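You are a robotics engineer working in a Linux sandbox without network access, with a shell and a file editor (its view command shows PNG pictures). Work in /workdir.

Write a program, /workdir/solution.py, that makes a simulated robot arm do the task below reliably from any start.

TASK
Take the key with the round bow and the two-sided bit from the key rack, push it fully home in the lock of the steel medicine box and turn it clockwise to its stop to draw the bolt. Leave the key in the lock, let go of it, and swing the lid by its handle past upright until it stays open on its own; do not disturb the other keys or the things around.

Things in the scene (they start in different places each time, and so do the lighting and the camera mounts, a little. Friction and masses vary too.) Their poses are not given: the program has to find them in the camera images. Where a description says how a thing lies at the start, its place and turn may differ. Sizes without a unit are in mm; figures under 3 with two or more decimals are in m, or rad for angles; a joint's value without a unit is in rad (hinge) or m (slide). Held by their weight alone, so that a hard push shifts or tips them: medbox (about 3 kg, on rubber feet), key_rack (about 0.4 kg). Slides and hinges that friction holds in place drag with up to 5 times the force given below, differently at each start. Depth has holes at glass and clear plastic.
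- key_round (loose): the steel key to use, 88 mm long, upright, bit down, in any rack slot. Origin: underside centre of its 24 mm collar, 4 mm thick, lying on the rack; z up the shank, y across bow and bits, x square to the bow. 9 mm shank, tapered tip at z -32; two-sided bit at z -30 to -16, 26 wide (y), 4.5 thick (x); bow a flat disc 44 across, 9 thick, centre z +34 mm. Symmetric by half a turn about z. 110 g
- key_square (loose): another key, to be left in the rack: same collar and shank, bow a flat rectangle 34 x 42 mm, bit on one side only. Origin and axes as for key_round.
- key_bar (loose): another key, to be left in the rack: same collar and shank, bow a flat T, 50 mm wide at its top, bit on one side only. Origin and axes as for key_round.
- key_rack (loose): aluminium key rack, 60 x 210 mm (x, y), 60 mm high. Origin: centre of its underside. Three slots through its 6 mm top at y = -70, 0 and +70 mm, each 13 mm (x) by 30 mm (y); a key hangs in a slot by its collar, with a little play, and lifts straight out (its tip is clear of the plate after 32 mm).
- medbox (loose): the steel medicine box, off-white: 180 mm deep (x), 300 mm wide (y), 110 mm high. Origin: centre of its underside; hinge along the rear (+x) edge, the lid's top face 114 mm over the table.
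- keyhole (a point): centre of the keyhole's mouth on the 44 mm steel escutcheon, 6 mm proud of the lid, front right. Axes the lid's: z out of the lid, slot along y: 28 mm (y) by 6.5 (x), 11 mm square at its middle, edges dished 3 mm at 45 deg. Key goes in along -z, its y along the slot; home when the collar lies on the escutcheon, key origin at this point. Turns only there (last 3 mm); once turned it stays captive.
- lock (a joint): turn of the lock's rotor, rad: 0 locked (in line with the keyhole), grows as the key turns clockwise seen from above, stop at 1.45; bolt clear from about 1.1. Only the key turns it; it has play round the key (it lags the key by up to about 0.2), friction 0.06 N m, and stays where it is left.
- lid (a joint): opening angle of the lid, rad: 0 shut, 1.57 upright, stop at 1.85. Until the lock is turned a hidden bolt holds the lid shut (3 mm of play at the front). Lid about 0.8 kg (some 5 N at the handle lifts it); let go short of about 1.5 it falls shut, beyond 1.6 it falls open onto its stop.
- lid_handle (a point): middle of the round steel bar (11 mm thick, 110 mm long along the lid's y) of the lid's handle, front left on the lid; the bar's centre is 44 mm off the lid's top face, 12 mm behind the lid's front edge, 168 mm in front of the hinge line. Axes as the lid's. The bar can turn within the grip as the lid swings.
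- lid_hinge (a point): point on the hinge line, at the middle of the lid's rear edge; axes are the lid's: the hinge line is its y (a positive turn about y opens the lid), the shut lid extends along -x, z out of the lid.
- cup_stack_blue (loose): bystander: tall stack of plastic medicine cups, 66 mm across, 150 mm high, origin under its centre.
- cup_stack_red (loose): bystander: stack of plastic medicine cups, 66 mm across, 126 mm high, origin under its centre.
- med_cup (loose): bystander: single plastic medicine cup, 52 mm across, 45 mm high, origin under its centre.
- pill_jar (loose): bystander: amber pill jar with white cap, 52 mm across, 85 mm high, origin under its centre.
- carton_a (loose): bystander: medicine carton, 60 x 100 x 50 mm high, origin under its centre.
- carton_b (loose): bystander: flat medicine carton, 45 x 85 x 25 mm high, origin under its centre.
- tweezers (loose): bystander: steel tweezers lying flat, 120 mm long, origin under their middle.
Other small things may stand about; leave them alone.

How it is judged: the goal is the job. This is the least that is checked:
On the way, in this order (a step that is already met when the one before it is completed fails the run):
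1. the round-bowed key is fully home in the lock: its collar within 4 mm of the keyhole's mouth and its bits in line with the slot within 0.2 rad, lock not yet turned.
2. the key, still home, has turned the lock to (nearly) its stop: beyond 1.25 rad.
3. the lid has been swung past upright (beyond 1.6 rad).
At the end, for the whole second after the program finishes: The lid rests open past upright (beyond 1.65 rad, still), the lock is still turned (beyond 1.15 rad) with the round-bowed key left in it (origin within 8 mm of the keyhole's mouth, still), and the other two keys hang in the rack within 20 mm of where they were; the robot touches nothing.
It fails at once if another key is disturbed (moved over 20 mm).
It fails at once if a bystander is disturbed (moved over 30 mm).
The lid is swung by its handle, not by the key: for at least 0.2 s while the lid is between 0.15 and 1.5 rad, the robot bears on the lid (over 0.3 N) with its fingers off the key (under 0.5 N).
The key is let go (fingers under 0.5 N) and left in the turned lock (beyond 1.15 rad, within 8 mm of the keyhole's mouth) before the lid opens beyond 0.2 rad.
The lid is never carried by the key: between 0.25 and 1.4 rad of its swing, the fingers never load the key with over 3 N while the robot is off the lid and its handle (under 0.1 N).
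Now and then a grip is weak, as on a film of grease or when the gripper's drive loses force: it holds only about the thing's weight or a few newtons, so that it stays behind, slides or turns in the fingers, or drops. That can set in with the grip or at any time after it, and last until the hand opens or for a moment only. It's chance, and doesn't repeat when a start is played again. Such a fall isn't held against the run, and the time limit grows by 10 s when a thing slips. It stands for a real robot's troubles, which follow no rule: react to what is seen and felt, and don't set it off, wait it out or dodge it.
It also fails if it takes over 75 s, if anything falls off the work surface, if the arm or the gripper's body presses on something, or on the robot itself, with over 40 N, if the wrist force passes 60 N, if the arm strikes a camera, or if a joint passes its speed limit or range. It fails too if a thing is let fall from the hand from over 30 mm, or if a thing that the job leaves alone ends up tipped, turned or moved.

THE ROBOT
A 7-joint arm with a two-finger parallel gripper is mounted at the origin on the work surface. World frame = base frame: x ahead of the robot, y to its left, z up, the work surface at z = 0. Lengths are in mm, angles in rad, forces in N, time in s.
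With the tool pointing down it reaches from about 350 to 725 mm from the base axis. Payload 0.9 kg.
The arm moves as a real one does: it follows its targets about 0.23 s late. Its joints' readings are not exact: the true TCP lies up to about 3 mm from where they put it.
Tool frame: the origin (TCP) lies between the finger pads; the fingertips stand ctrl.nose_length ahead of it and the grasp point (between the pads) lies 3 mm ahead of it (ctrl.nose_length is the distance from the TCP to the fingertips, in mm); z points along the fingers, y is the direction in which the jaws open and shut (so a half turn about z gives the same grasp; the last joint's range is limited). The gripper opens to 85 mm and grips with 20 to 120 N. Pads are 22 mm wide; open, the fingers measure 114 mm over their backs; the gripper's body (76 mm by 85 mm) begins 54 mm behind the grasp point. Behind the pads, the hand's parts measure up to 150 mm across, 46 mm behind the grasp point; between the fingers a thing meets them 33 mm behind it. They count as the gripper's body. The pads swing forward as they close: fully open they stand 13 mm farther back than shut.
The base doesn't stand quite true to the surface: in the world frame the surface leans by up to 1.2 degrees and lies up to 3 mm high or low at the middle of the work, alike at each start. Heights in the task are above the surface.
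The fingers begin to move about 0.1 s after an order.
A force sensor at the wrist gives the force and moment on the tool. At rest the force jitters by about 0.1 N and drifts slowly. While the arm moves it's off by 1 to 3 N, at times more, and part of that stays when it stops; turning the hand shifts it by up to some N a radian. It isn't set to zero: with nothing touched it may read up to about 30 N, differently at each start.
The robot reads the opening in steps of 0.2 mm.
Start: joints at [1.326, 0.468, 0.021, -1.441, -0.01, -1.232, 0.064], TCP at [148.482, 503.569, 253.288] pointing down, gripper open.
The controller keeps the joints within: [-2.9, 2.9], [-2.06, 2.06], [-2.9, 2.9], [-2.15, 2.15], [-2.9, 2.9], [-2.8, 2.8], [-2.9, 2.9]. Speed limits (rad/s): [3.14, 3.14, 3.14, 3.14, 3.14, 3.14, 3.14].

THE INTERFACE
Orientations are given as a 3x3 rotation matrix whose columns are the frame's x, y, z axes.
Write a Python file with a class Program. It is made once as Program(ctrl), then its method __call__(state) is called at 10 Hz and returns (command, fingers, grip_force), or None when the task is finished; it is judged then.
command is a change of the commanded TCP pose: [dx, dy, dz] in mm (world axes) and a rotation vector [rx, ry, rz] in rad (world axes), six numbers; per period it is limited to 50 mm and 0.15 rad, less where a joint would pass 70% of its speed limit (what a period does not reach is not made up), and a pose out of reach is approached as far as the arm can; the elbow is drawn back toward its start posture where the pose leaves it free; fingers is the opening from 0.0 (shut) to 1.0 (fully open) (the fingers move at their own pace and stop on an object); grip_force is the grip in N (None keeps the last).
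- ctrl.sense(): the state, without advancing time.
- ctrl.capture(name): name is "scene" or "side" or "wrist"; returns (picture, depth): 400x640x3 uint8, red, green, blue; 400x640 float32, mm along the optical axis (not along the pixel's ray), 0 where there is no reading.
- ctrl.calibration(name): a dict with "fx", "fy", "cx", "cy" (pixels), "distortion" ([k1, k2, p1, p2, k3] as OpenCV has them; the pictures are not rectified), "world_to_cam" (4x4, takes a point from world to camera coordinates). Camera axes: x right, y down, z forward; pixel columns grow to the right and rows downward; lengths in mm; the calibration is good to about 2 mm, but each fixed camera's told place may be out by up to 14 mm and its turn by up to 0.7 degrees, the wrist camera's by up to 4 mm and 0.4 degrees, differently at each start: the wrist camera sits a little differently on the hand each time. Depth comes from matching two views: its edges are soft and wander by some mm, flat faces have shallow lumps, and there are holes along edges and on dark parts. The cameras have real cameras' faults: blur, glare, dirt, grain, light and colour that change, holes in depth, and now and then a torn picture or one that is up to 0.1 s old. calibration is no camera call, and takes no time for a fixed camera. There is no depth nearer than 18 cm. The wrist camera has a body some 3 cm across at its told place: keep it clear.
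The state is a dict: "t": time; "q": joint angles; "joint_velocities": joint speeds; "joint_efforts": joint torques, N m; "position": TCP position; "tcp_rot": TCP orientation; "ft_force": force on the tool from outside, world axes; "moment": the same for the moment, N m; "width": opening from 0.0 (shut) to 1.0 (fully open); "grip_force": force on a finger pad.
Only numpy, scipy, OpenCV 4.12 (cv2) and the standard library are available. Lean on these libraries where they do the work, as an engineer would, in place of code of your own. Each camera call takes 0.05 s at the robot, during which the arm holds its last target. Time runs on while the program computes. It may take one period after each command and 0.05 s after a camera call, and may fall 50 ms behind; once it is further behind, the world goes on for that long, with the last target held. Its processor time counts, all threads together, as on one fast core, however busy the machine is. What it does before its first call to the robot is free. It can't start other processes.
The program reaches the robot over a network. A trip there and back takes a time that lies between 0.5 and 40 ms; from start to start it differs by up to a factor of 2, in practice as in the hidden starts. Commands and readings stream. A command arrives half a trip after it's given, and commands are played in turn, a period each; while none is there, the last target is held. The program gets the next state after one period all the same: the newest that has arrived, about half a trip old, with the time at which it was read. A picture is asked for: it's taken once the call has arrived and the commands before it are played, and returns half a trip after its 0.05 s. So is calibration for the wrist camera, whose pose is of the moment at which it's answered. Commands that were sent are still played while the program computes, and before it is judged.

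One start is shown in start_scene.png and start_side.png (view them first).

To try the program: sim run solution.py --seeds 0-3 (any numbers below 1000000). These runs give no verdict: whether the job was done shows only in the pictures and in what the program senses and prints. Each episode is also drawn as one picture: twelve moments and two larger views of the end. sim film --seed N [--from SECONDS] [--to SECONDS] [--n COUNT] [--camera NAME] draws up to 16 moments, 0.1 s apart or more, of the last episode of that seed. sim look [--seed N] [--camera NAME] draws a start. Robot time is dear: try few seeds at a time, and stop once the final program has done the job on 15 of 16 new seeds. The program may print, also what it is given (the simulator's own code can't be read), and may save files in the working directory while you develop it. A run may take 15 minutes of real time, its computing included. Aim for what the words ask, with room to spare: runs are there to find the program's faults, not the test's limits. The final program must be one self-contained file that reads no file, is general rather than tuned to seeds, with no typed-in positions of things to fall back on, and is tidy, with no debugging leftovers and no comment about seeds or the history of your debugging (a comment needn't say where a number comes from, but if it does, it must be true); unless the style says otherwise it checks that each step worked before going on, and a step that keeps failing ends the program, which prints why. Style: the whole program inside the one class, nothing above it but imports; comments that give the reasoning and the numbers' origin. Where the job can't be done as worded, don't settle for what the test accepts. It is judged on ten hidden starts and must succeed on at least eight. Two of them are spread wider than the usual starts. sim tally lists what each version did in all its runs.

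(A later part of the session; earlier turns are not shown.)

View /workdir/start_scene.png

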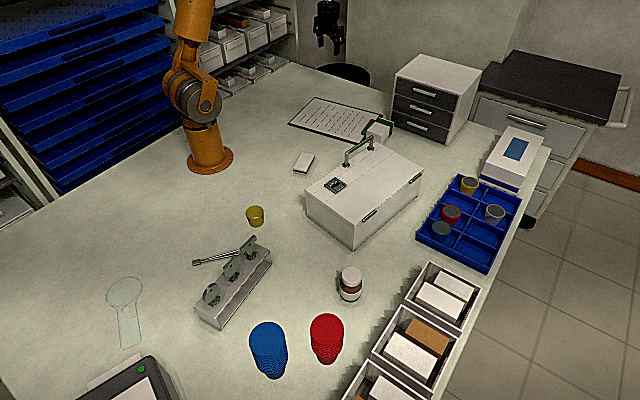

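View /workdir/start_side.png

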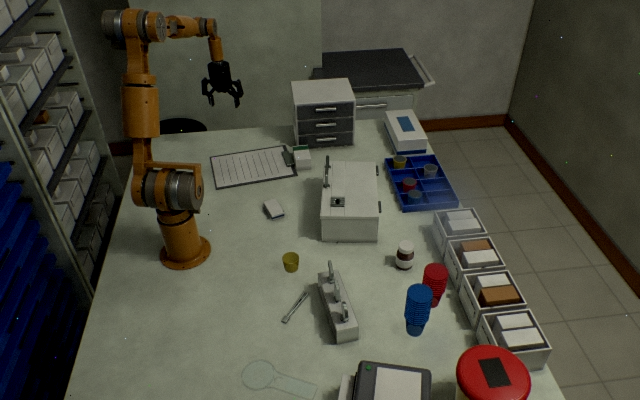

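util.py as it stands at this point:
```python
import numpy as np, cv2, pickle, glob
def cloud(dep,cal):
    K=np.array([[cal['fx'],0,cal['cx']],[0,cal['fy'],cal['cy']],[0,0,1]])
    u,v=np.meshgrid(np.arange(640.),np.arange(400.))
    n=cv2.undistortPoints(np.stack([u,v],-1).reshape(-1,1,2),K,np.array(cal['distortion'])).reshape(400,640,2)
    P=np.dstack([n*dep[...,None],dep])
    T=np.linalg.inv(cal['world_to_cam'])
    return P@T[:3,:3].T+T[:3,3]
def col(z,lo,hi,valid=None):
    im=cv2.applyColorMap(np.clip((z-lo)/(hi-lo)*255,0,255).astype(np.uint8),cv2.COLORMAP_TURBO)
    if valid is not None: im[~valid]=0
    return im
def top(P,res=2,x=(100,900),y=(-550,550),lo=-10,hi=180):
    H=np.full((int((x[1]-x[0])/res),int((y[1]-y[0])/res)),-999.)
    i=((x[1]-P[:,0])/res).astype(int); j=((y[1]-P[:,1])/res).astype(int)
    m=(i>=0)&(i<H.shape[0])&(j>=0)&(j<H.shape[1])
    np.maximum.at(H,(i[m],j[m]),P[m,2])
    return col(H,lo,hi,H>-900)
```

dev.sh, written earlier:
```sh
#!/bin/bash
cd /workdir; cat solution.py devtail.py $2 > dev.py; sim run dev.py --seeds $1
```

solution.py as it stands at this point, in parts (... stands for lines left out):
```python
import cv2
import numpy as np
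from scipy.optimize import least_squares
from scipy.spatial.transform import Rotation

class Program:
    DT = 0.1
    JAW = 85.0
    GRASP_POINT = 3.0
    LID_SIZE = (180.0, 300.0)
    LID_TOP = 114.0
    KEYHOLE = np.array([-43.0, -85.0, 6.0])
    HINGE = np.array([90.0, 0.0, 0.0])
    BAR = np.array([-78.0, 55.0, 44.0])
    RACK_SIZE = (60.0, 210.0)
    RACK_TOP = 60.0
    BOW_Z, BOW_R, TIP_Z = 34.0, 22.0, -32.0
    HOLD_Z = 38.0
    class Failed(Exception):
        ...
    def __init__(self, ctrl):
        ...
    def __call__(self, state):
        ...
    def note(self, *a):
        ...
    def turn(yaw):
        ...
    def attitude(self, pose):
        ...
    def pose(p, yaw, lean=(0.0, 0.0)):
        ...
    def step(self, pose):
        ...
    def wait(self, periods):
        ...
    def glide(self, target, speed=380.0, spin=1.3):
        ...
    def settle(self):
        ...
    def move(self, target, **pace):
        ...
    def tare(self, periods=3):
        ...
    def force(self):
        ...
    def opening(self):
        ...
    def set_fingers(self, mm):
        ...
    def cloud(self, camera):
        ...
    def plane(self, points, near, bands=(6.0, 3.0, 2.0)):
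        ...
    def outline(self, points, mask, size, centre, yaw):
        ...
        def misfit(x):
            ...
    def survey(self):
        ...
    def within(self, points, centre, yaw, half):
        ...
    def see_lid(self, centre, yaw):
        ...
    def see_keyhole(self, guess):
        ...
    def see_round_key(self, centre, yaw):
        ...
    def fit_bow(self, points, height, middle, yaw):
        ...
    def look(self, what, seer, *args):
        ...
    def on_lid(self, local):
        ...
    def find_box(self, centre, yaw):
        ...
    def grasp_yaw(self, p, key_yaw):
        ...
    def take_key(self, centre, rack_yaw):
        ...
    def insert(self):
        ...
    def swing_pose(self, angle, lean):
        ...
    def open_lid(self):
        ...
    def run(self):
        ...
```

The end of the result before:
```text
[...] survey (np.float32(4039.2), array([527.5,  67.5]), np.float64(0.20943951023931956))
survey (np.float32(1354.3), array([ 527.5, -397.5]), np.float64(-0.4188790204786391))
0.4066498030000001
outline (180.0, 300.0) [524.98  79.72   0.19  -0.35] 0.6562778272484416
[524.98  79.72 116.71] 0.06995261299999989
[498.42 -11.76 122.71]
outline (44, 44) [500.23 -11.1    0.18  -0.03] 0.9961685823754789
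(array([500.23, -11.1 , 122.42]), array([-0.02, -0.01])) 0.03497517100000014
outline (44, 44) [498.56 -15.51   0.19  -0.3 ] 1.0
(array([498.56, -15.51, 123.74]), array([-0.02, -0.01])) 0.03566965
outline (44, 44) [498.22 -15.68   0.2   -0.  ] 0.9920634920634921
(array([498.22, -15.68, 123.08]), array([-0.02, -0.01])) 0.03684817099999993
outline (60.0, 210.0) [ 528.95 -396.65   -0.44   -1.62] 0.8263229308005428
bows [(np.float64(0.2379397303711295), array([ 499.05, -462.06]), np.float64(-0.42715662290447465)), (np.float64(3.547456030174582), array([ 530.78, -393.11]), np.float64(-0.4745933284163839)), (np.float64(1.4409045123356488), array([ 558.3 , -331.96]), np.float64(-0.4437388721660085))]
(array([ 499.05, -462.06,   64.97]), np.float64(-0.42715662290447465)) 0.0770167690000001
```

```bash
cd /workdir; sed -i 's/\[-43.0, -85.0, 6.0\]/[-40.5, -85.0, 6.0]/; s/share < 0.6/share < 0.45/' solution.py; ./dev.sh 0; cat $(ls -t data/r_*.txt | head -1) | grep '^[0-9.]*  '
```

```text
seed 0: ran (54.33 s, 0.17 s of it while the program computed)
  peaks (forces smoothed over 0.04 s; joint_speed as a share of its limit): {'wrist_N': 16.35, 'joint_speed': 0.34}
  printed:
    0.0 survey (np.float32(4013.9), ([582.5, 152.5]), (-0.20943951023931956))
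    0.0 survey (np.float32(1097.6), ([ 622.5, -252.5]), (0.06981317007977318))
    3.6 outline (180.0, 300.0) [580.79 152.28  -0.19  -0.3 ] 0.665
    6.1 outline (44, 44) [525.82  75.56  -0.17  -0.29] 0.996
    9.4 outline (44, 44) [526.44  73.66  -0.19  -0.28] 1.000
    9.4 keyhole [527.08  74.92 123.31] shift [-1.36 -0.39  0.  ] slope [-0.02 -0.01] guess [525.11  76.35 122.32]
    12.4 outline (60.0, 210.0) [ 627.72 -256.65    0.03   -1.75] 0.807
    12.4 bows [((3.5711259230812877), ([ 630.37, -323.58]), (-0.004888244234382597)), ((1.5162268891827317), ([ 629.86, -257.95]), (-0.01975007114811589)), ((0.20050218665100517), ([ 627.34, -186.07]), (-0.05470922358653514))]
    15.3 at key [0.24 0.28 1.24] [ 0.08 -0.05 -0.03]
    15.7 gripped 8.265 [0.22 0.14 3.5 ]
    17.6 lifted 8.265 [-0.05  0.2  -1.69]
    20.1 insert [ 0.78  0.53 40.63]
    42.6 handle 9.643 [-1.3  -0.4   1.44]
    log /workdir/data/r_215393.9
seed 0 drawn, picture: /workdir/pics/film_4_0.png
1 run
20.2  ins [ 0.61  0.26 39.49] [ 0.75  0.56 40.59] [0.01 0.08 0.09]
20.3  ins [ 0.6   0.25 38.99] [ 0.74  0.55 40.52] [ 0.1  -0.08 -0.04]
20.4  ins [ 0.6   0.25 38.49] [ 0.89  0.6  40.31] [0.16 0.2  0.05]
20.5  ins [ 0.59  0.25 37.99] [ 0.77  0.53 39.83] [ 0.07 -0.03  0.09]
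20.6  ins [ 0.59  0.25 37.49] [ 0.75  0.55 39.37] [ 0.2  -0.22 -0.12]
20.7  ins [ 0.58  0.24 36.99] [ 0.74  0.56 38.87] [-0.13 -0.02 -0.35]
20.8  ins [ 0.57  0.24 36.49] [ 0.74  0.55 38.39] [ 0.11 -0.05 -0.01]
20.9  ins [ 0.57  0.23 35.99] [ 0.72  0.55 37.89] [-0.1  -0.24 -0.13]
21.0  ins [ 0.56  0.23 35.49] [ 0.73  0.56 37.41] [-0.13 -0.01 -0.07]
21.1  ins [ 0.55  0.22 35.  ] [ 0.72  0.54 36.9 ] [-0.06  0.17  0.02]
21.2  ins [ 0.54  0.22 34.5 ] [ 0.71  0.55 36.39] [ 0.13 -0.03 -0.02]
21.3  ins [ 0.53  0.22 34.  ] [ 0.69  0.53 35.89] [ 0.03 -0.03 -0.01]
21.4  ins [ 0.52  0.21 33.5 ] [ 0.69  0.52 35.42] [-0.1   0.1   0.13]
21.5  ins [ 0.52  0.21 33.  ] [ 0.68  0.53 34.9 ] [-0.16  0.11  0.  ]
21.6  ins [ 0.51  0.21 32.5 ] [ 0.67  0.52 34.4 ] [ 0.03  0.25 -0.19]
21.7  ins [ 0.5   0.21 32.  ] [ 0.68  0.52 33.92] [-0.01  0.04 -0.13]
21.8  ins [ 0.49  0.21 31.5 ] [ 0.66  0.53 33.4 ] [0.28 0.17 0.03]
21.9  ins [ 0.49  0.21 31.  ] [ 0.65  0.51 32.91] [0.1  0.24 0.08]
22.0  ins [ 0.48  0.21 30.5 ] [ 0.65  0.53 32.41] [-0.03  0.08 -0.02]
22.1  ins [ 0.47  0.21 30.  ] [ 0.63  0.51 31.9 ] [ 0.18  0.14 -0.09]
22.2  ins [ 0.47  0.2  29.5 ] [ 0.63  0.52 31.39] [-0.1   0.1  -0.07]
22.3  ins [ 0.46  0.2  29.  ] [ 0.63  0.49 30.9 ] [ 0.14  0.22 -0.17]
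22.4  ins [ 0.45  0.2  28.5 ] [ 0.62  0.52 30.41] [ 0.    0.22 -0.16]
22.5  ins [ 0.44  0.2  28.  ] [ 0.61  0.53 29.9 ] [ 0.07  0.02 -0.17]
22.6  ins [ 0.44  0.2  27.5 ] [ 0.61  0.48 29.4 ] [-0.16 -0.03 -0.09]
22.7  ins [ 0.43  0.2  27.  ] [ 0.6   0.47 28.92] [-0.01 -0.03  0.08]
22.8  ins [ 0.42  0.19 26.5 ] [ 0.59  0.5  28.4 ] [ 0.24  0.14 -0.23]
22.9  ins [ 0.42  0.19 26.  ] [ 0.58  0.49 27.89] [-0.06  0.26 -0.01]
23.0  ins [ 0.41  0.19 25.5 ] [ 0.57  0.5  27.4 ] [ 0.04  0.01 -0.01]
23.1  ins [ 0.39  0.19 24.5 ] [ 0.56  0.51 26.89] [-0.04  0.15 -0.07]
23.2  ins [ 0.38  0.18 23.5 ] [ 0.56  0.51 26.3 ] [-0.16 -0.08 -0.01]
23.3  ins [ 0.36  0.17 22.5 ] [ 0.57  0.49 25.55] [ 0.13  0.07 -0.11]
23.4  ins [ 0.34  0.17 21.5 ] [ 0.53  0.49 24.62] [-0.13  0.28 -0.16]
23.5  ins [ 0.33  0.17 20.5 ] [ 0.51  0.5  23.66] [ 0.1   0.26 -0.07]
23.6  ins [ 0.31  0.16 19.5 ] [ 0.5   0.47 22.68] [-0.11  0.05 -0.26]
23.7  ins [ 0.3   0.16 18.5 ] [ 0.48  0.46 21.71] [-0.01  0.04 -0.1 ]
23.8  ins [ 0.28  0.15 17.5 ] [ 0.48  0.48 20.71] [0.19 0.   0.07]
23.9  ins [ 0.27  0.14 16.5 ] [ 0.45  0.48 19.71] [ 0.43 -0.   -0.01]
24.0  ins [ 0.26  0.14 15.5 ] [ 0.45  0.45 18.71] [-0.22  0.18 -0.31]
24.1  ins [ 0.24  0.13 14.5 ] [ 0.43  0.45 17.72] [ 0.03  0.03 -0.08]
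24.2  ins [ 0.22  0.13 13.5 ] [ 0.41  0.43 16.7 ] [ 0.44 -0.07 -0.06]
24.3  ins [ 0.22  0.12 12.5 ] [ 0.4   0.44 15.71] [-0.01 -0.29  0.13]
24.4  ins [ 0.2   0.11 11.5 ] [ 0.39  0.42 14.71] [-0.18 -0.21 -0.01]
24.5  ins [ 0.18  0.1  10.5 ] [ 0.37  0.41 13.72] [-0.05 -0.06  0.06]
24.6  ins [0.17 0.09 9.5 ] [ 0.38  0.44 12.73] [ 0.01  0.25 -0.15]
24.7  ins [0.15 0.09 8.5 ] [ 0.34  0.4  11.72] [-0.36 -0.21 -0.  ]
24.8  ins [0.13 0.08 7.5 ] [ 0.33  0.4  10.74] [ 0.32  0.17 -0.14]
24.9  ins [0.12 0.08 6.5 ] [0.32 0.4  9.73] [ 0.01  0.19 -0.33]
25.0  ins [0.1  0.07 5.5 ] [0.29 0.38 8.72] [ 0.03 -0.15 -0.3 ]
25.1  ins [0.1  0.07 5.  ] [0.29 0.37 7.75] [-0.06 -0.25 -0.08]
25.2  ins [0.09 0.06 4.5 ] [0.25 0.36 6.79] [ 0.12 -0.33 -0.03]
25.3  ins [0.08 0.05 4.  ] [0.24 0.37 6.08] [-0.28  0.03 -0.11]
25.4  ins [0.07 0.05 3.5 ] [0.24 0.37 5.48] [-0.03  0.06 -0.2 ]
25.5  ins [0.06 0.05 3.  ] [0.23 0.37 4.96] [ 0.08 -0.04 -0.11]
25.6  ins [0.05 0.04 2.5 ] [0.22 0.35 4.43] [-0.1   0.12 -0.19]
25.7  ins [0.05 0.04 2.  ] [0.23 0.34 3.92] [0.02 0.12 0.17]
25.8  ins [0.04 0.04 1.5 ] [0.22 0.35 3.42] [-0.05 -0.04  0.11]
25.9  ins [0.03 0.04 1.  ] [0.2  0.35 2.91] [ 0.05 -0.07 -0.11]
26.0  ins [0.02 0.03 0.5 ] [0.19 0.34 2.4 ] [-0.09 -0.21  0.11]
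26.1  ins [0.01 0.02 0.  ] [0.19 0.34 1.92] [ 0.16 -0.06 -0.21]
26.2  ins [ 0.01  0.02 -0.5 ] [0.18 0.35 1.41] [-0.2  -0.08  0.05]
26.3  ins [-0.    0.02 -1.  ] [0.17 0.3  0.92] [ 0.   -0.22 -0.17]
26.4  ins [-0.01  0.01 -1.5 ] [0.18 0.32 0.52] [-0.52  0.04  3.01]
26.5  ins [-0.03  0.01 -2.  ] [0.45 0.3  0.49] [-0.61  0.16  4.21]
26.6  ins [-0.04  0.01 -2.5 ] [0.61 0.28 0.44] [-1.57  0.12  8.  ]
26.7  ins [-0.07  0.   -3.  ] [0.86 0.25 0.4 ] [-2.14  0.08 10.18]
26.8  hold [-0.07  0.   -3.  ] [0.9  0.3  0.37] [-3.1   0.25 13.52]
26.9  hold [-0.07  0.   -3.  ] [0.91 0.26 0.33] [-3.73  0.48 15.26]
27.0  hold [-0.07  0.   -3.  ] [0.95 0.25 0.35] [-4.02  0.3  16.31]
27.1  hold [-0.07  0.   -3.  ] [0.94 0.26 0.33] [-4.15  0.31 16.48]
27.2  hold [-0.07  0.   -3.  ] [0.93 0.26 0.31] [-4.24  0.56 16.78]
27.3  hold [-0.07  0.   -3.  ] [0.94 0.25 0.32] [-4.15  0.47 16.86]
27.6  relax [-0.14  0.01 -2.79] [0.94 0.24 0.33] [-4.12  0.42 16.71]
27.7  relax [-0.2   0.02 -2.59] [0.93 0.26 0.33] [-4.11  0.47 16.69]
27.8  relax [-0.26  0.02 -2.38] [0.93 0.27 0.31] [-4.09  0.41 16.66]
27.9  relax [-0.32  0.03 -2.18] [0.92 0.24 0.32] [-4.    0.44 16.72]
28.0  relax [-0.38  0.04 -1.97] [0.92 0.26 0.31] [-4.08  0.61 16.55]
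28.1  relax [-0.45  0.04 -1.77] [0.9  0.26 0.31] [-3.85  0.52 16.83]
28.2  relax [-0.51  0.05 -1.56] [0.93 0.28 0.34] [-3.49  0.18 16.1 ]
28.3  relax [-0.56  0.05 -1.36] [0.9  0.27 0.31] [-3.34  0.16 15.77]
28.4  relax [-0.61  0.06 -1.17] [0.91 0.29 0.33] [-3.16  0.08 15.72]
28.5  relax [-0.66  0.06 -0.98] [0.9  0.28 0.34] [-3.25  0.01 15.58]
28.6  relax [-0.71  0.06 -0.79] [0.9  0.29 0.35] [-2.81  0.15 15.45]
28.7  relax [-0.75  0.06 -0.6 ] [0.88 0.28 0.33] [-3.    0.13 15.25]
28.8  relax [-0.8   0.06 -0.42] [0.9  0.27 0.34] [-3.01  0.25 14.98]
28.9  relax [-0.84  0.06 -0.24] [0.91 0.27 0.35] [-2.88  0.12 14.87]
29.0  relax [-0.88  0.07 -0.06] [0.9  0.28 0.34] [-2.84  0.26 14.75]
29.1  relax [-0.93  0.07  0.11] [0.89 0.28 0.36] [-2.21  0.05 14.42]
29.2  relax [-0.96  0.07  0.28] [0.87 0.28 0.34] [-1.87  0.1  14.17]
29.3  relax [-0.99  0.07  0.45] [0.87 0.29 0.34] [-1.77  0.09 13.97]
29.4  relax [-1.02  0.07  0.62] [0.86 0.29 0.35] [-1.38  0.18 13.63]
29.5  relax [-1.04  0.08  0.78] [0.83 0.28 0.34] [-0.78  0.21 13.31]
29.6  turn 0.000 -0.000 [0.83 0.3  0.37] [-0.43  0.06 12.96] [ 0.01  0.11 -0.01] 8.265
29.7  turn 0.060 0.011 [0.64 0.29 0.4 ] [1.68 0.28 9.21] [ 0.03 -0.34  0.01] 8.265
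29.8  turn 0.120 0.045 [-0.12  0.25  0.51] [0.69 0.68 3.99] [ 0.   -0.12 -0.  ] 8.265
29.9  turn 0.180 0.091 [-0.85  0.12  0.61] [ 4.97  0.09 -0.89] [-0.03 -1.05  0.05] 8.265
30.0  turn 0.240 0.145 [-0.64 -0.06  0.66] [ 4.69  0.28 -0.53] [-0.08 -0.89  0.07] 8.265
30.1  turn 0.300 0.202 [-0.6  -0.05  0.62] [ 3.74 -0.6   0.75] [-0.1  -0.66  0.08] 8.265
30.2  turn 0.360 0.260 [-0.61 -0.03  0.64] [ 4.03 -0.71  1.32] [-0.11 -0.65  0.07] 8.265
30.3  turn 0.420 0.320 [-0.6  -0.07  0.61] [ 4.17 -0.63  0.7 ] [-0.12 -0.61  0.07] 8.265
30.4  turn 0.480 0.380 [-0.61 -0.06  0.59] [ 4.09 -0.47  0.59] [-0.12 -0.58  0.07] 8.265
30.5  turn 0.540 0.439 [-0.61 -0.05  0.58] [ 3.55 -0.82  1.25] [-0.11 -0.53  0.08] 8.265
30.6  turn 0.600 0.499 [-0.61 -0.06  0.56] [ 4.08 -1.64  1.57] [-0.1  -0.48  0.08] 8.265
30.7  turn 0.660 0.559 [-0.63 -0.08  0.55] [ 3.52 -1.21  2.21] [-0.1  -0.43  0.08] 8.265
30.8  turn 0.720 0.619 [-0.6  -0.07  0.55] [ 3.48 -0.45  2.36] [-0.09 -0.39  0.08] 8.265
30.9  turn 0.780 0.680 [-0.62 -0.08  0.53] [ 3.54 -1.03  2.64] [-0.09 -0.33  0.07] 8.265
31.0  turn 0.840 0.739 [-0.62 -0.06  0.53] [ 3.52 -1.27  3.13] [-0.09 -0.3   0.09] 8.265
31.1  turn 0.900 0.800 [-0.64 -0.05  0.51] [ 3.55 -1.59  2.94] [-0.06 -0.26  0.07] 8.265
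31.2  turn 0.960 0.860 [-0.64 -0.03  0.51] [ 3.73 -1.22  2.97] [-0.08 -0.24  0.08] 8.265
31.3  turn 1.020 0.920 [-0.62 -0.04  0.53] [ 3.86 -0.93  2.6 ] [-0.06 -0.2   0.09] 8.265
31.4  turn 1.080 0.980 [-0.62 -0.02  0.5 ] [ 3.63 -1.86  3.04] [-0.04 -0.15  0.08] 8.265
31.5  turn 1.140 1.040 [-0.62  0.02  0.52] [ 3.59 -1.69  3.88] [-0.05 -0.13  0.07] 8.265
31.6  turn 1.200 1.100 [-0.6   0.02  0.51] [ 3.53 -2.13  3.75] [-0.03 -0.1   0.08] 8.265
31.7  turn 1.260 1.160 [-0.6   0.02  0.51] [ 3.99 -1.96  3.74] [-0.03 -0.08  0.09] 8.265
31.8  turn 1.320 1.220 [-0.59  0.06  0.49] [ 3.99 -2.05  3.69] [-0.01 -0.05  0.08] 8.265
31.9  turn 1.380 1.279 [-0.57  0.05  0.49] [ 3.38 -2.12  3.83] [ 0.01 -0.03  0.09] 8.265
32.0  turn 1.400 1.331 [-0.55  0.08  0.5 ] [ 3.11 -2.49  3.93] [0.02 0.02 0.09] 8.265
32.1  turn 1.420 1.368 [-0.53  0.08  0.5 ] [ 3.56 -2.39  4.08] [0.03 0.03 0.08] 8.265
32.2  turn 1.440 1.398 [-0.57  0.09  0.52] [ 3.83 -2.75  2.77] [ 0.02 -0.09  0.09] 8.265
32.3  turn 1.460 1.425 [-0.58  0.12  0.58] [ 4.68 -3.49 -1.66] [-0.07 -0.26  0.08] 8.265
32.4  turn 1.480 1.446 [-0.52  0.22  0.57] [ 4.43 -4.28 -0.37] [-0.26 -0.18  0.09] 8.265
32.5  turn 1.500 1.467 [-0.36  0.27  0.53] [ 3.21 -3.74  3.35] [-0.23  0.1   0.09] 8.265
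32.6  turn 1.520 1.487 [-0.13  0.23  0.44] [ 1.8  -3.54  7.02] [-0.09  0.39  0.09] 8.265
32.7  turn 1.540 1.507 [0.24 0.2  0.4 ] [ 1.54 -3.43  9.04] [-0.02  0.46  0.1 ] 8.265
32.8  turn 1.560 1.527 [0.43 0.19 0.42] [ 2.15 -3.34  7.9 ] [-0.03  0.36  0.09] 8.265
32.9  turn 1.580 1.547 [0.61 0.19 0.47] [ 2.17 -3.83  6.06] [-0.05  0.33  0.09] 8.265
33.0  turn 1.600 1.567 [0.76 0.13 0.48] [ 1.84 -3.69  4.81] [-0.09  0.39  0.14] 8.265
33.1  turn 1.620 1.586 [0.86 0.14 0.56] [ 1.76 -4.09  0.25] [-0.16  0.48  0.32] 8.265
33.2  turn 1.640 1.605 [0.7  0.13 0.59] [ 4.04 -3.97 -2.98] [-0.1   0.01  0.55] 8.265
33.3  turn 1.660 1.624 [0.64 0.08 0.66] [ 4.48 -3.65 -4.68] [-0.02 -0.02  0.77] 8.265
33.4  turn 1.680 1.644 [0.55 0.06 0.71] [ 4.05 -3.79 -6.45] [ 0.02 -0.14  0.97] 8.265
33.5  turn 1.680 1.660 [0.53 0.03 0.75] [ 4.41 -3.41 -8.11] [ 0.09 -0.17  1.14] 8.265
33.6  turn 1.680 1.669 [0.44 0.01 0.83] [ 4.27 -3.15 -8.73] [ 0.15 -0.13  1.2 ] 8.265
33.7  turn 1.680 1.674 [ 0.46 -0.04  1.01] [ 4.05 -3.02 -8.67] [ 0.22 -0.08  1.24] 8.265
33.8  turn 1.680 1.677 [ 0.46 -0.08  1.17] [ 3.88 -2.73 -8.9 ] [ 0.3  -0.02  1.26] 8.265
42.7  swing 0.000 1.539 1.074 -0.637 [-0.02  0.    0.01] 9.643 [ 0.4   0.63  0.08 -1.45 -0.05 -1.09 -0.89]
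42.8  swing 0.028 1.125 1.025 -0.401 [-0.04  0.01  0.01] 9.643 [ 0.4   0.63  0.08 -1.44 -0.05 -1.09 -0.89]
42.9  swing 0.057 0.903 0.777 -0.131 [-0.05  0.01  0.01] 9.643 [ 0.4   0.63  0.08 -1.44 -0.05 -1.09 -0.89]
43.0  swing 0.085 -3.404 -7.095 0.964 [-0.  0. -0.] 9.643 [ 0.41  0.63  0.08 -1.44 -0.05 -1.09 -0.89]
43.1  swing 0.114 -4.055 -7.297 1.748 [ 0.05 -0.01 -0.02] 9.643 [ 0.41  0.63  0.08 -1.43 -0.05 -1.1  -0.89]
43.2  swing 0.142 -4.272 -8.271 1.553 [ 0.11 -0.02 -0.04] 9.643 [ 0.41  0.62  0.07 -1.43 -0.05 -1.11 -0.89]
43.3  swing 0.171 -5.301 -8.243 0.685 [ 0.19 -0.04 -0.07] 9.643 [ 0.41  0.62  0.07 -1.42 -0.05 -1.11 -0.89]
43.4  swing 0.199 -5.729 -8.530 0.751 [ 0.26 -0.05 -0.11] 9.643 [ 0.41  0.61  0.07 -1.41 -0.05 -1.12 -0.89]
43.5  swing 0.228 -6.057 -8.267 0.549 [ 0.34 -0.07 -0.14] 9.643 [ 0.41  0.61  0.07 -1.4  -0.06 -1.13 -0.89]
43.6  swing 0.256 -6.468 -8.892 0.674 [ 0.43 -0.08 -0.19] 9.643 [ 0.41  0.61  0.07 -1.39 -0.06 -1.14 -0.89]
43.7  swing 0.285 -6.720 -8.388 0.184 [ 0.52 -0.1  -0.23] 9.643 [ 0.41  0.6   0.07 -1.38 -0.06 -1.15 -0.89]
43.8  swing 0.313 -5.587 -8.483 0.136 [ 0.59 -0.11 -0.28] 9.643 [ 0.41  0.6   0.07 -1.37 -0.06 -1.15 -0.89]
43.9  swing 0.342 -5.391 -8.486 -0.942 [ 0.66 -0.12 -0.32] 9.643 [ 0.41  0.6   0.06 -1.36 -0.07 -1.16 -0.9 ]
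44.0  swing 0.370 -4.996 -8.454 -1.847 [ 0.72 -0.14 -0.36] 9.643 [ 0.41  0.6   0.06 -1.35 -0.07 -1.17 -0.9 ]
44.1  swing 0.399 -5.439 -7.913 -3.787 [ 0.78 -0.15 -0.41] 9.643 [ 0.41  0.6   0.06 -1.34 -0.07 -1.18 -0.9 ]
44.2  swing 0.427 -3.599 -8.371 -3.744 [ 0.83 -0.16 -0.44] 9.643 [ 0.41  0.6   0.06 -1.33 -0.07 -1.19 -0.9 ]
44.3  swing 0.456 -3.359 -7.904 -4.634 [ 0.87 -0.16 -0.47] 9.643 [ 0.41  0.6   0.06 -1.32 -0.08 -1.2  -0.9 ]
44.4  swing 0.484 -1.250 -9.161 -5.062 [ 0.88 -0.17 -0.48] 9.643 [ 0.4   0.6   0.06 -1.31 -0.08 -1.21 -0.9 ]
44.5  swing 0.513 -2.737 -8.876 -3.935 [ 0.91 -0.17 -0.51] 9.643 [ 0.4   0.6   0.06 -1.29 -0.08 -1.21 -0.9 ]
44.6  swing 0.541 -4.214 -7.737 -4.850 [ 0.96 -0.18 -0.55] 9.643 [ 0.4   0.6   0.06 -1.28 -0.08 -1.22 -0.91]
44.7  swing 0.569 -6.472 -7.437 -5.467 [ 1.02 -0.19 -0.62] 9.643 [ 0.4   0.6   0.06 -1.27 -0.09 -1.23 -0.91]
44.8  swing 0.598 -7.204 -7.986 -4.796 [ 1.1  -0.21 -0.7 ] 9.643 [ 0.4   0.6   0.06 -1.25 -0.09 -1.24 -0.91]
44.9  swing 0.626 -3.419 -8.144 -3.877 [ 1.13 -0.22 -0.73] 9.643 [ 0.39  0.61  0.06 -1.24 -0.09 -1.24 -0.91]
45.0  swing 0.655 -1.082 -8.070 -3.862 [ 1.14 -0.22 -0.75] 9.643 [ 0.39  0.61  0.06 -1.22 -0.09 -1.25 -0.91]
45.1  swing 0.683 0.364 -7.175 -3.719 [ 1.14 -0.22 -0.74] 9.643 [ 0.39  0.61  0.06 -1.21 -0.1  -1.26 -0.92]
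45.2  swing 0.712 2.076 -7.548 -3.557 [ 1.12 -0.21 -0.72] 9.643 [ 0.39  0.61  0.06 -1.19 -0.1  -1.27 -0.92]
45.3  swing 0.740 2.480 -7.604 -3.757 [ 1.1  -0.21 -0.69] 9.643 [ 0.38  0.62  0.06 -1.18 -0.1  -1.28 -0.92]
45.4  swing 0.769 0.991 -7.355 -2.967 [ 1.09 -0.21 -0.68] 9.643 [ 0.38  0.62  0.07 -1.16 -0.11 -1.28 -0.92]
45.5  swing 0.797 0.974 -7.738 -3.782 [ 1.08 -0.21 -0.66] 9.643 [ 0.38  0.63  0.07 -1.15 -0.11 -1.29 -0.92]
45.6  swing 0.826 1.422 -7.216 -4.074 [ 1.07 -0.2  -0.65] 9.643 [ 0.38  0.63  0.07 -1.13 -0.11 -1.3  -0.93]
45.7  swing 0.854 2.080 -7.224 -3.336 [ 1.06 -0.2  -0.62] 9.643 [ 0.37  0.64  0.07 -1.12 -0.12 -1.3  -0.93]
45.8  swing 0.883 3.242 -7.599 -3.445 [ 1.03 -0.2  -0.57] 9.643 [ 0.37  0.64  0.07 -1.1  -0.12 -1.31 -0.93]
45.9  swing 0.911 1.211 -6.617 -3.857 [ 1.03 -0.2  -0.56] 9.643 [ 0.37  0.65  0.07 -1.08 -0.12 -1.32 -0.93]
46.0  swing 0.940 0.562 -6.892 -3.713 [ 1.02 -0.19 -0.55] 9.643 [ 0.36  0.65  0.07 -1.07 -0.13 -1.32 -0.94]
46.1  swing 0.968 1.324 -5.949 -3.754 [ 1.02 -0.19 -0.53] 9.643 [ 0.36  0.66  0.08 -1.05 -0.13 -1.33 -0.94]
46.2  swing 0.997 1.929 -6.162 -3.479 [ 1.01 -0.19 -0.51] 9.643 [ 0.36  0.66  0.08 -1.03 -0.14 -1.34 -0.94]
46.3  swing 1.025 4.457 -5.598 -4.037 [ 0.98 -0.19 -0.44] 9.643 [ 0.35  0.67  0.08 -1.02 -0.14 -1.34 -0.95]
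46.4  swing 1.054 -0.274 -6.659 -3.850 [ 0.98 -0.19 -0.45] 9.643 [ 0.35  0.68  0.08 -1.   -0.14 -1.35 -0.95]
46.5  swing 1.082 0.354 -5.519 -3.041 [ 0.98 -0.19 -0.44] 9.643 [ 0.35  0.69  0.08 -0.98 -0.15 -1.36 -0.95]
46.6  swing 1.111 1.104 -5.814 -3.443 [ 0.98 -0.19 -0.42] 9.643 [ 0.34  0.69  0.09 -0.96 -0.15 -1.36 -0.95]
46.7  swing 1.139 3.499 -5.228 -3.731 [ 0.97 -0.18 -0.37] 9.643 [ 0.34  0.7   0.09 -0.95 -0.16 -1.37 -0.96]
46.8  swing 1.167 0.245 -6.029 -3.944 [ 0.97 -0.18 -0.37] 9.643 [ 0.34  0.71  0.09 -0.93 -0.16 -1.37 -0.96]
46.9  swing 1.196 0.342 -5.064 -3.326 [ 0.97 -0.18 -0.37] 9.643 [ 0.33  0.72  0.09 -0.91 -0.17 -1.38 -0.96]
47.0  swing 1.224 0.073 -4.708 -3.427 [ 0.97 -0.18 -0.36] 9.643 [ 0.33  0.73  0.09 -0.89 -0.17 -1.38 -0.97]
47.1  swing 1.253 -0.208 -4.901 -4.267 [ 0.97 -0.18 -0.37] 9.643 [ 0.33  0.74  0.1  -0.87 -0.17 -1.39 -0.97]
47.2  swing 1.281 -0.223 -4.555 -3.938 [ 0.97 -0.18 -0.37] 9.643 [ 0.32  0.75  0.1  -0.85 -0.18 -1.39 -0.97]
47.3  swing 1.310 -0.481 -4.363 -3.924 [ 0.97 -0.18 -0.38] 9.643 [ 0.32  0.76  0.1  -0.84 -0.18 -1.4  -0.97]
47.4  swing 1.338 1.968 -5.203 -3.671 [ 0.97 -0.18 -0.35] 9.643 [ 0.32  0.76  0.1  -0.82 -0.19 -1.4  -0.98]
47.5  swing 1.367 -0.961 -3.734 -3.731 [ 0.97 -0.18 -0.36] 9.643 [ 0.31  0.77  0.11 -0.8  -0.19 -1.41 -0.98]
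47.6  swing 1.395 -0.946 -4.161 -3.968 [ 0.97 -0.18 -0.38] 9.643 [ 0.31  0.79  0.11 -0.78 -0.2  -1.41 -0.98]
47.7  swing 1.424 1.860 -4.976 -4.012 [ 0.97 -0.18 -0.35] 9.643 [ 0.31  0.8   0.11 -0.76 -0.2  -1.42 -0.99]
47.8  swing 1.452 -1.575 -3.362 -3.607 [ 0.97 -0.18 -0.37] 9.643 [ 0.3   0.81  0.12 -0.74 -0.21 -1.42 -0.99]
47.9  swing 1.481 -1.188 -3.493 -3.556 [ 0.96 -0.18 -0.39] 9.470 [ 0.3   0.82  0.12 -0.72 -0.21 -1.42 -0.99]
48.0  swing 1.509 -0.790 -2.643 -3.758 [ 0.96 -0.18 -0.4 ] 9.470 [ 0.3   0.83  0.12 -0.7  -0.22 -1.43 -1.  ]
48.1  swing 1.538 -1.589 -2.390 -3.777 [ 0.96 -0.18 -0.43] 9.470 [ 0.3   0.84  0.12 -0.69 -0.22 -1.43 -1.  ]
48.2  swing 1.566 -1.695 -1.984 -3.764 [ 0.95 -0.18 -0.45] 9.470 [ 0.29  0.85  0.13 -0.67 -0.23 -1.44 -1.  ]
48.3  swing 1.595 -1.938 -2.768 -4.710 [ 0.95 -0.18 -0.48] 9.470 [ 0.29  0.86  0.13 -0.65 -0.23 -1.44 -1.01]
48.4  swing 1.623 -1.861 -1.890 -4.328 [ 0.94 -0.18 -0.51] 9.470 [ 0.29  0.87  0.13 -0.63 -0.24 -1.44 -1.01]
48.5  swing 1.652 -0.685 -2.280 -3.974 [ 0.94 -0.18 -0.52] 9.470 [ 0.29  0.89  0.14 -0.61 -0.25 -1.44 -1.01]
48.6  swing 1.680 -0.665 -2.184 -4.609 [ 0.93 -0.18 -0.52] 9.470 [ 0.28  0.9   0.14 -0.59 -0.25 -1.45 -1.01]
```

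View /workdir/pics/film_4_0.png

```bash
cd /workdir; cat > shots.py <<'E'
from util import *
import sys,os
f=sys.argv[1] if sys.argv[1]!='-' else max(glob.glob('data/r_*.pkl'),key=os.path.getmtime)
log,sh,v=pickle.load(open(f,'rb'));print([(i,round(s['st']['t'],1)) for i,s in enumerate(sh)])
t=[]
for i in map(int,sys.argv[2:]):
    s=sh[i];P=cloud(s['dep'],s['cal']);z=s['st']['position'][2]
    t.append(np.hstack([s['im'][...,::-1],col(P[...,2],z-140,z,s['dep']>0)]))
cv2.imwrite('m.png',np.vstack(t))
E
python3 shots.py - 6 7 8 9; cp m.png m2.png; python3 shots.py - 10 11 12;  sim film --seed 0 --from 47.5 --to 53 --n 12 --camera side
```

View /workdir/m2.png

View /workdir/m.png

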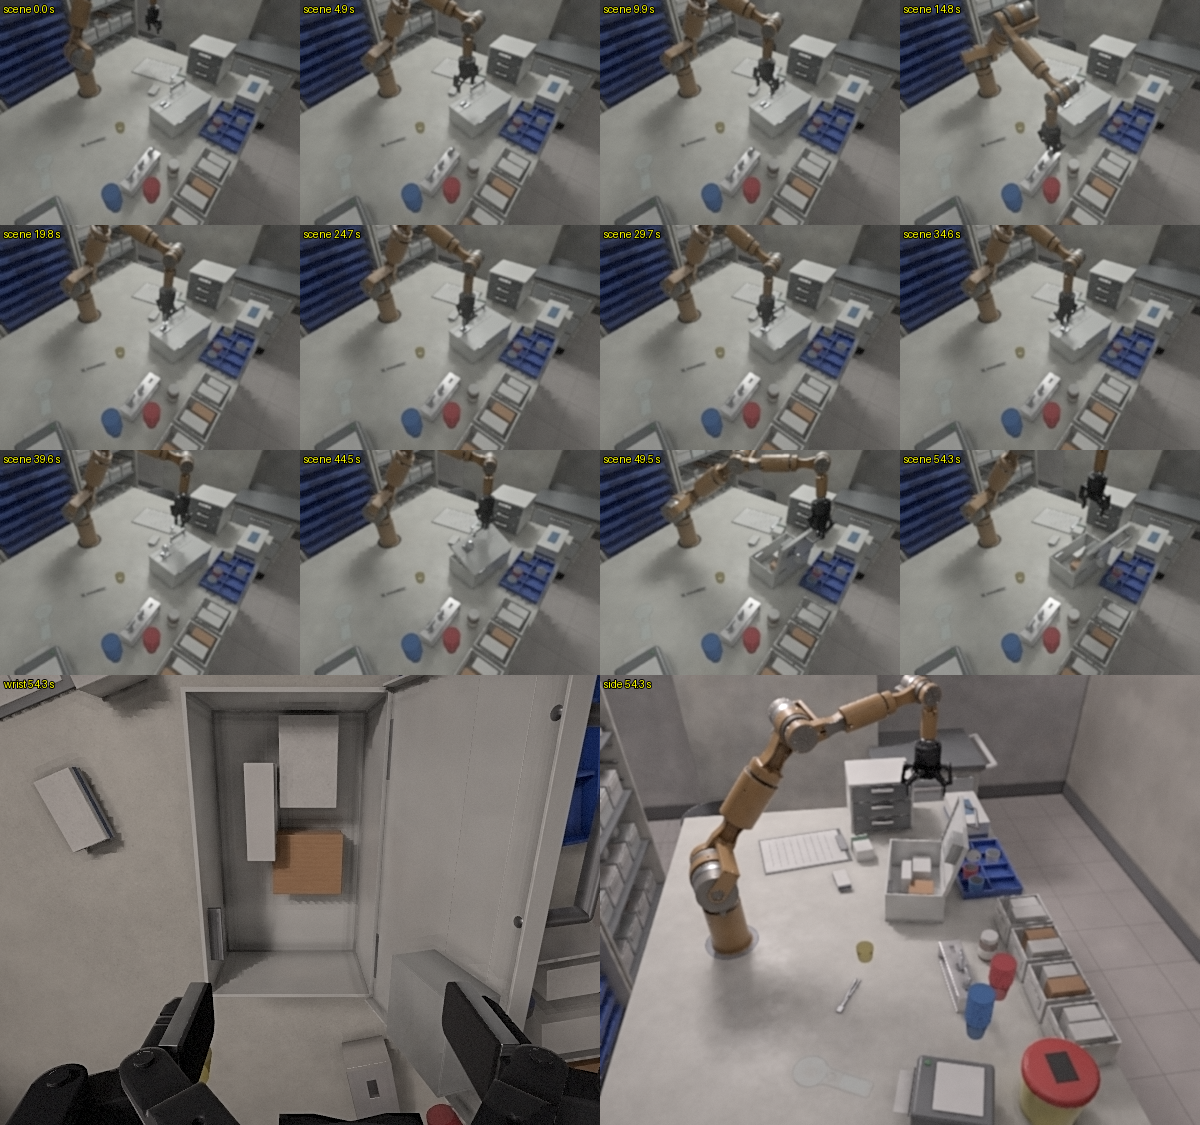

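```text
[(0, 0.0), (1, 0.0), (2, 3.6), (3, 6.1), (4, 9.4), (5, 12.4), (6, 17.6), (7, 19.7), (8, 27.3), (9, 36.2), (10, 39.5), (11, 49.2), (12, 52.9)]
[(0, 0.0), (1, 0.0), (2, 3.6), (3, 6.1), (4, 9.4), (5, 12.4), (6, 17.6), (7, 19.7), (8, 27.3), (9, 36.2), (10, 39.5), (11, 49.2), (12, 52.9)]
picture: /workdir/pics/part_0_0.png
```

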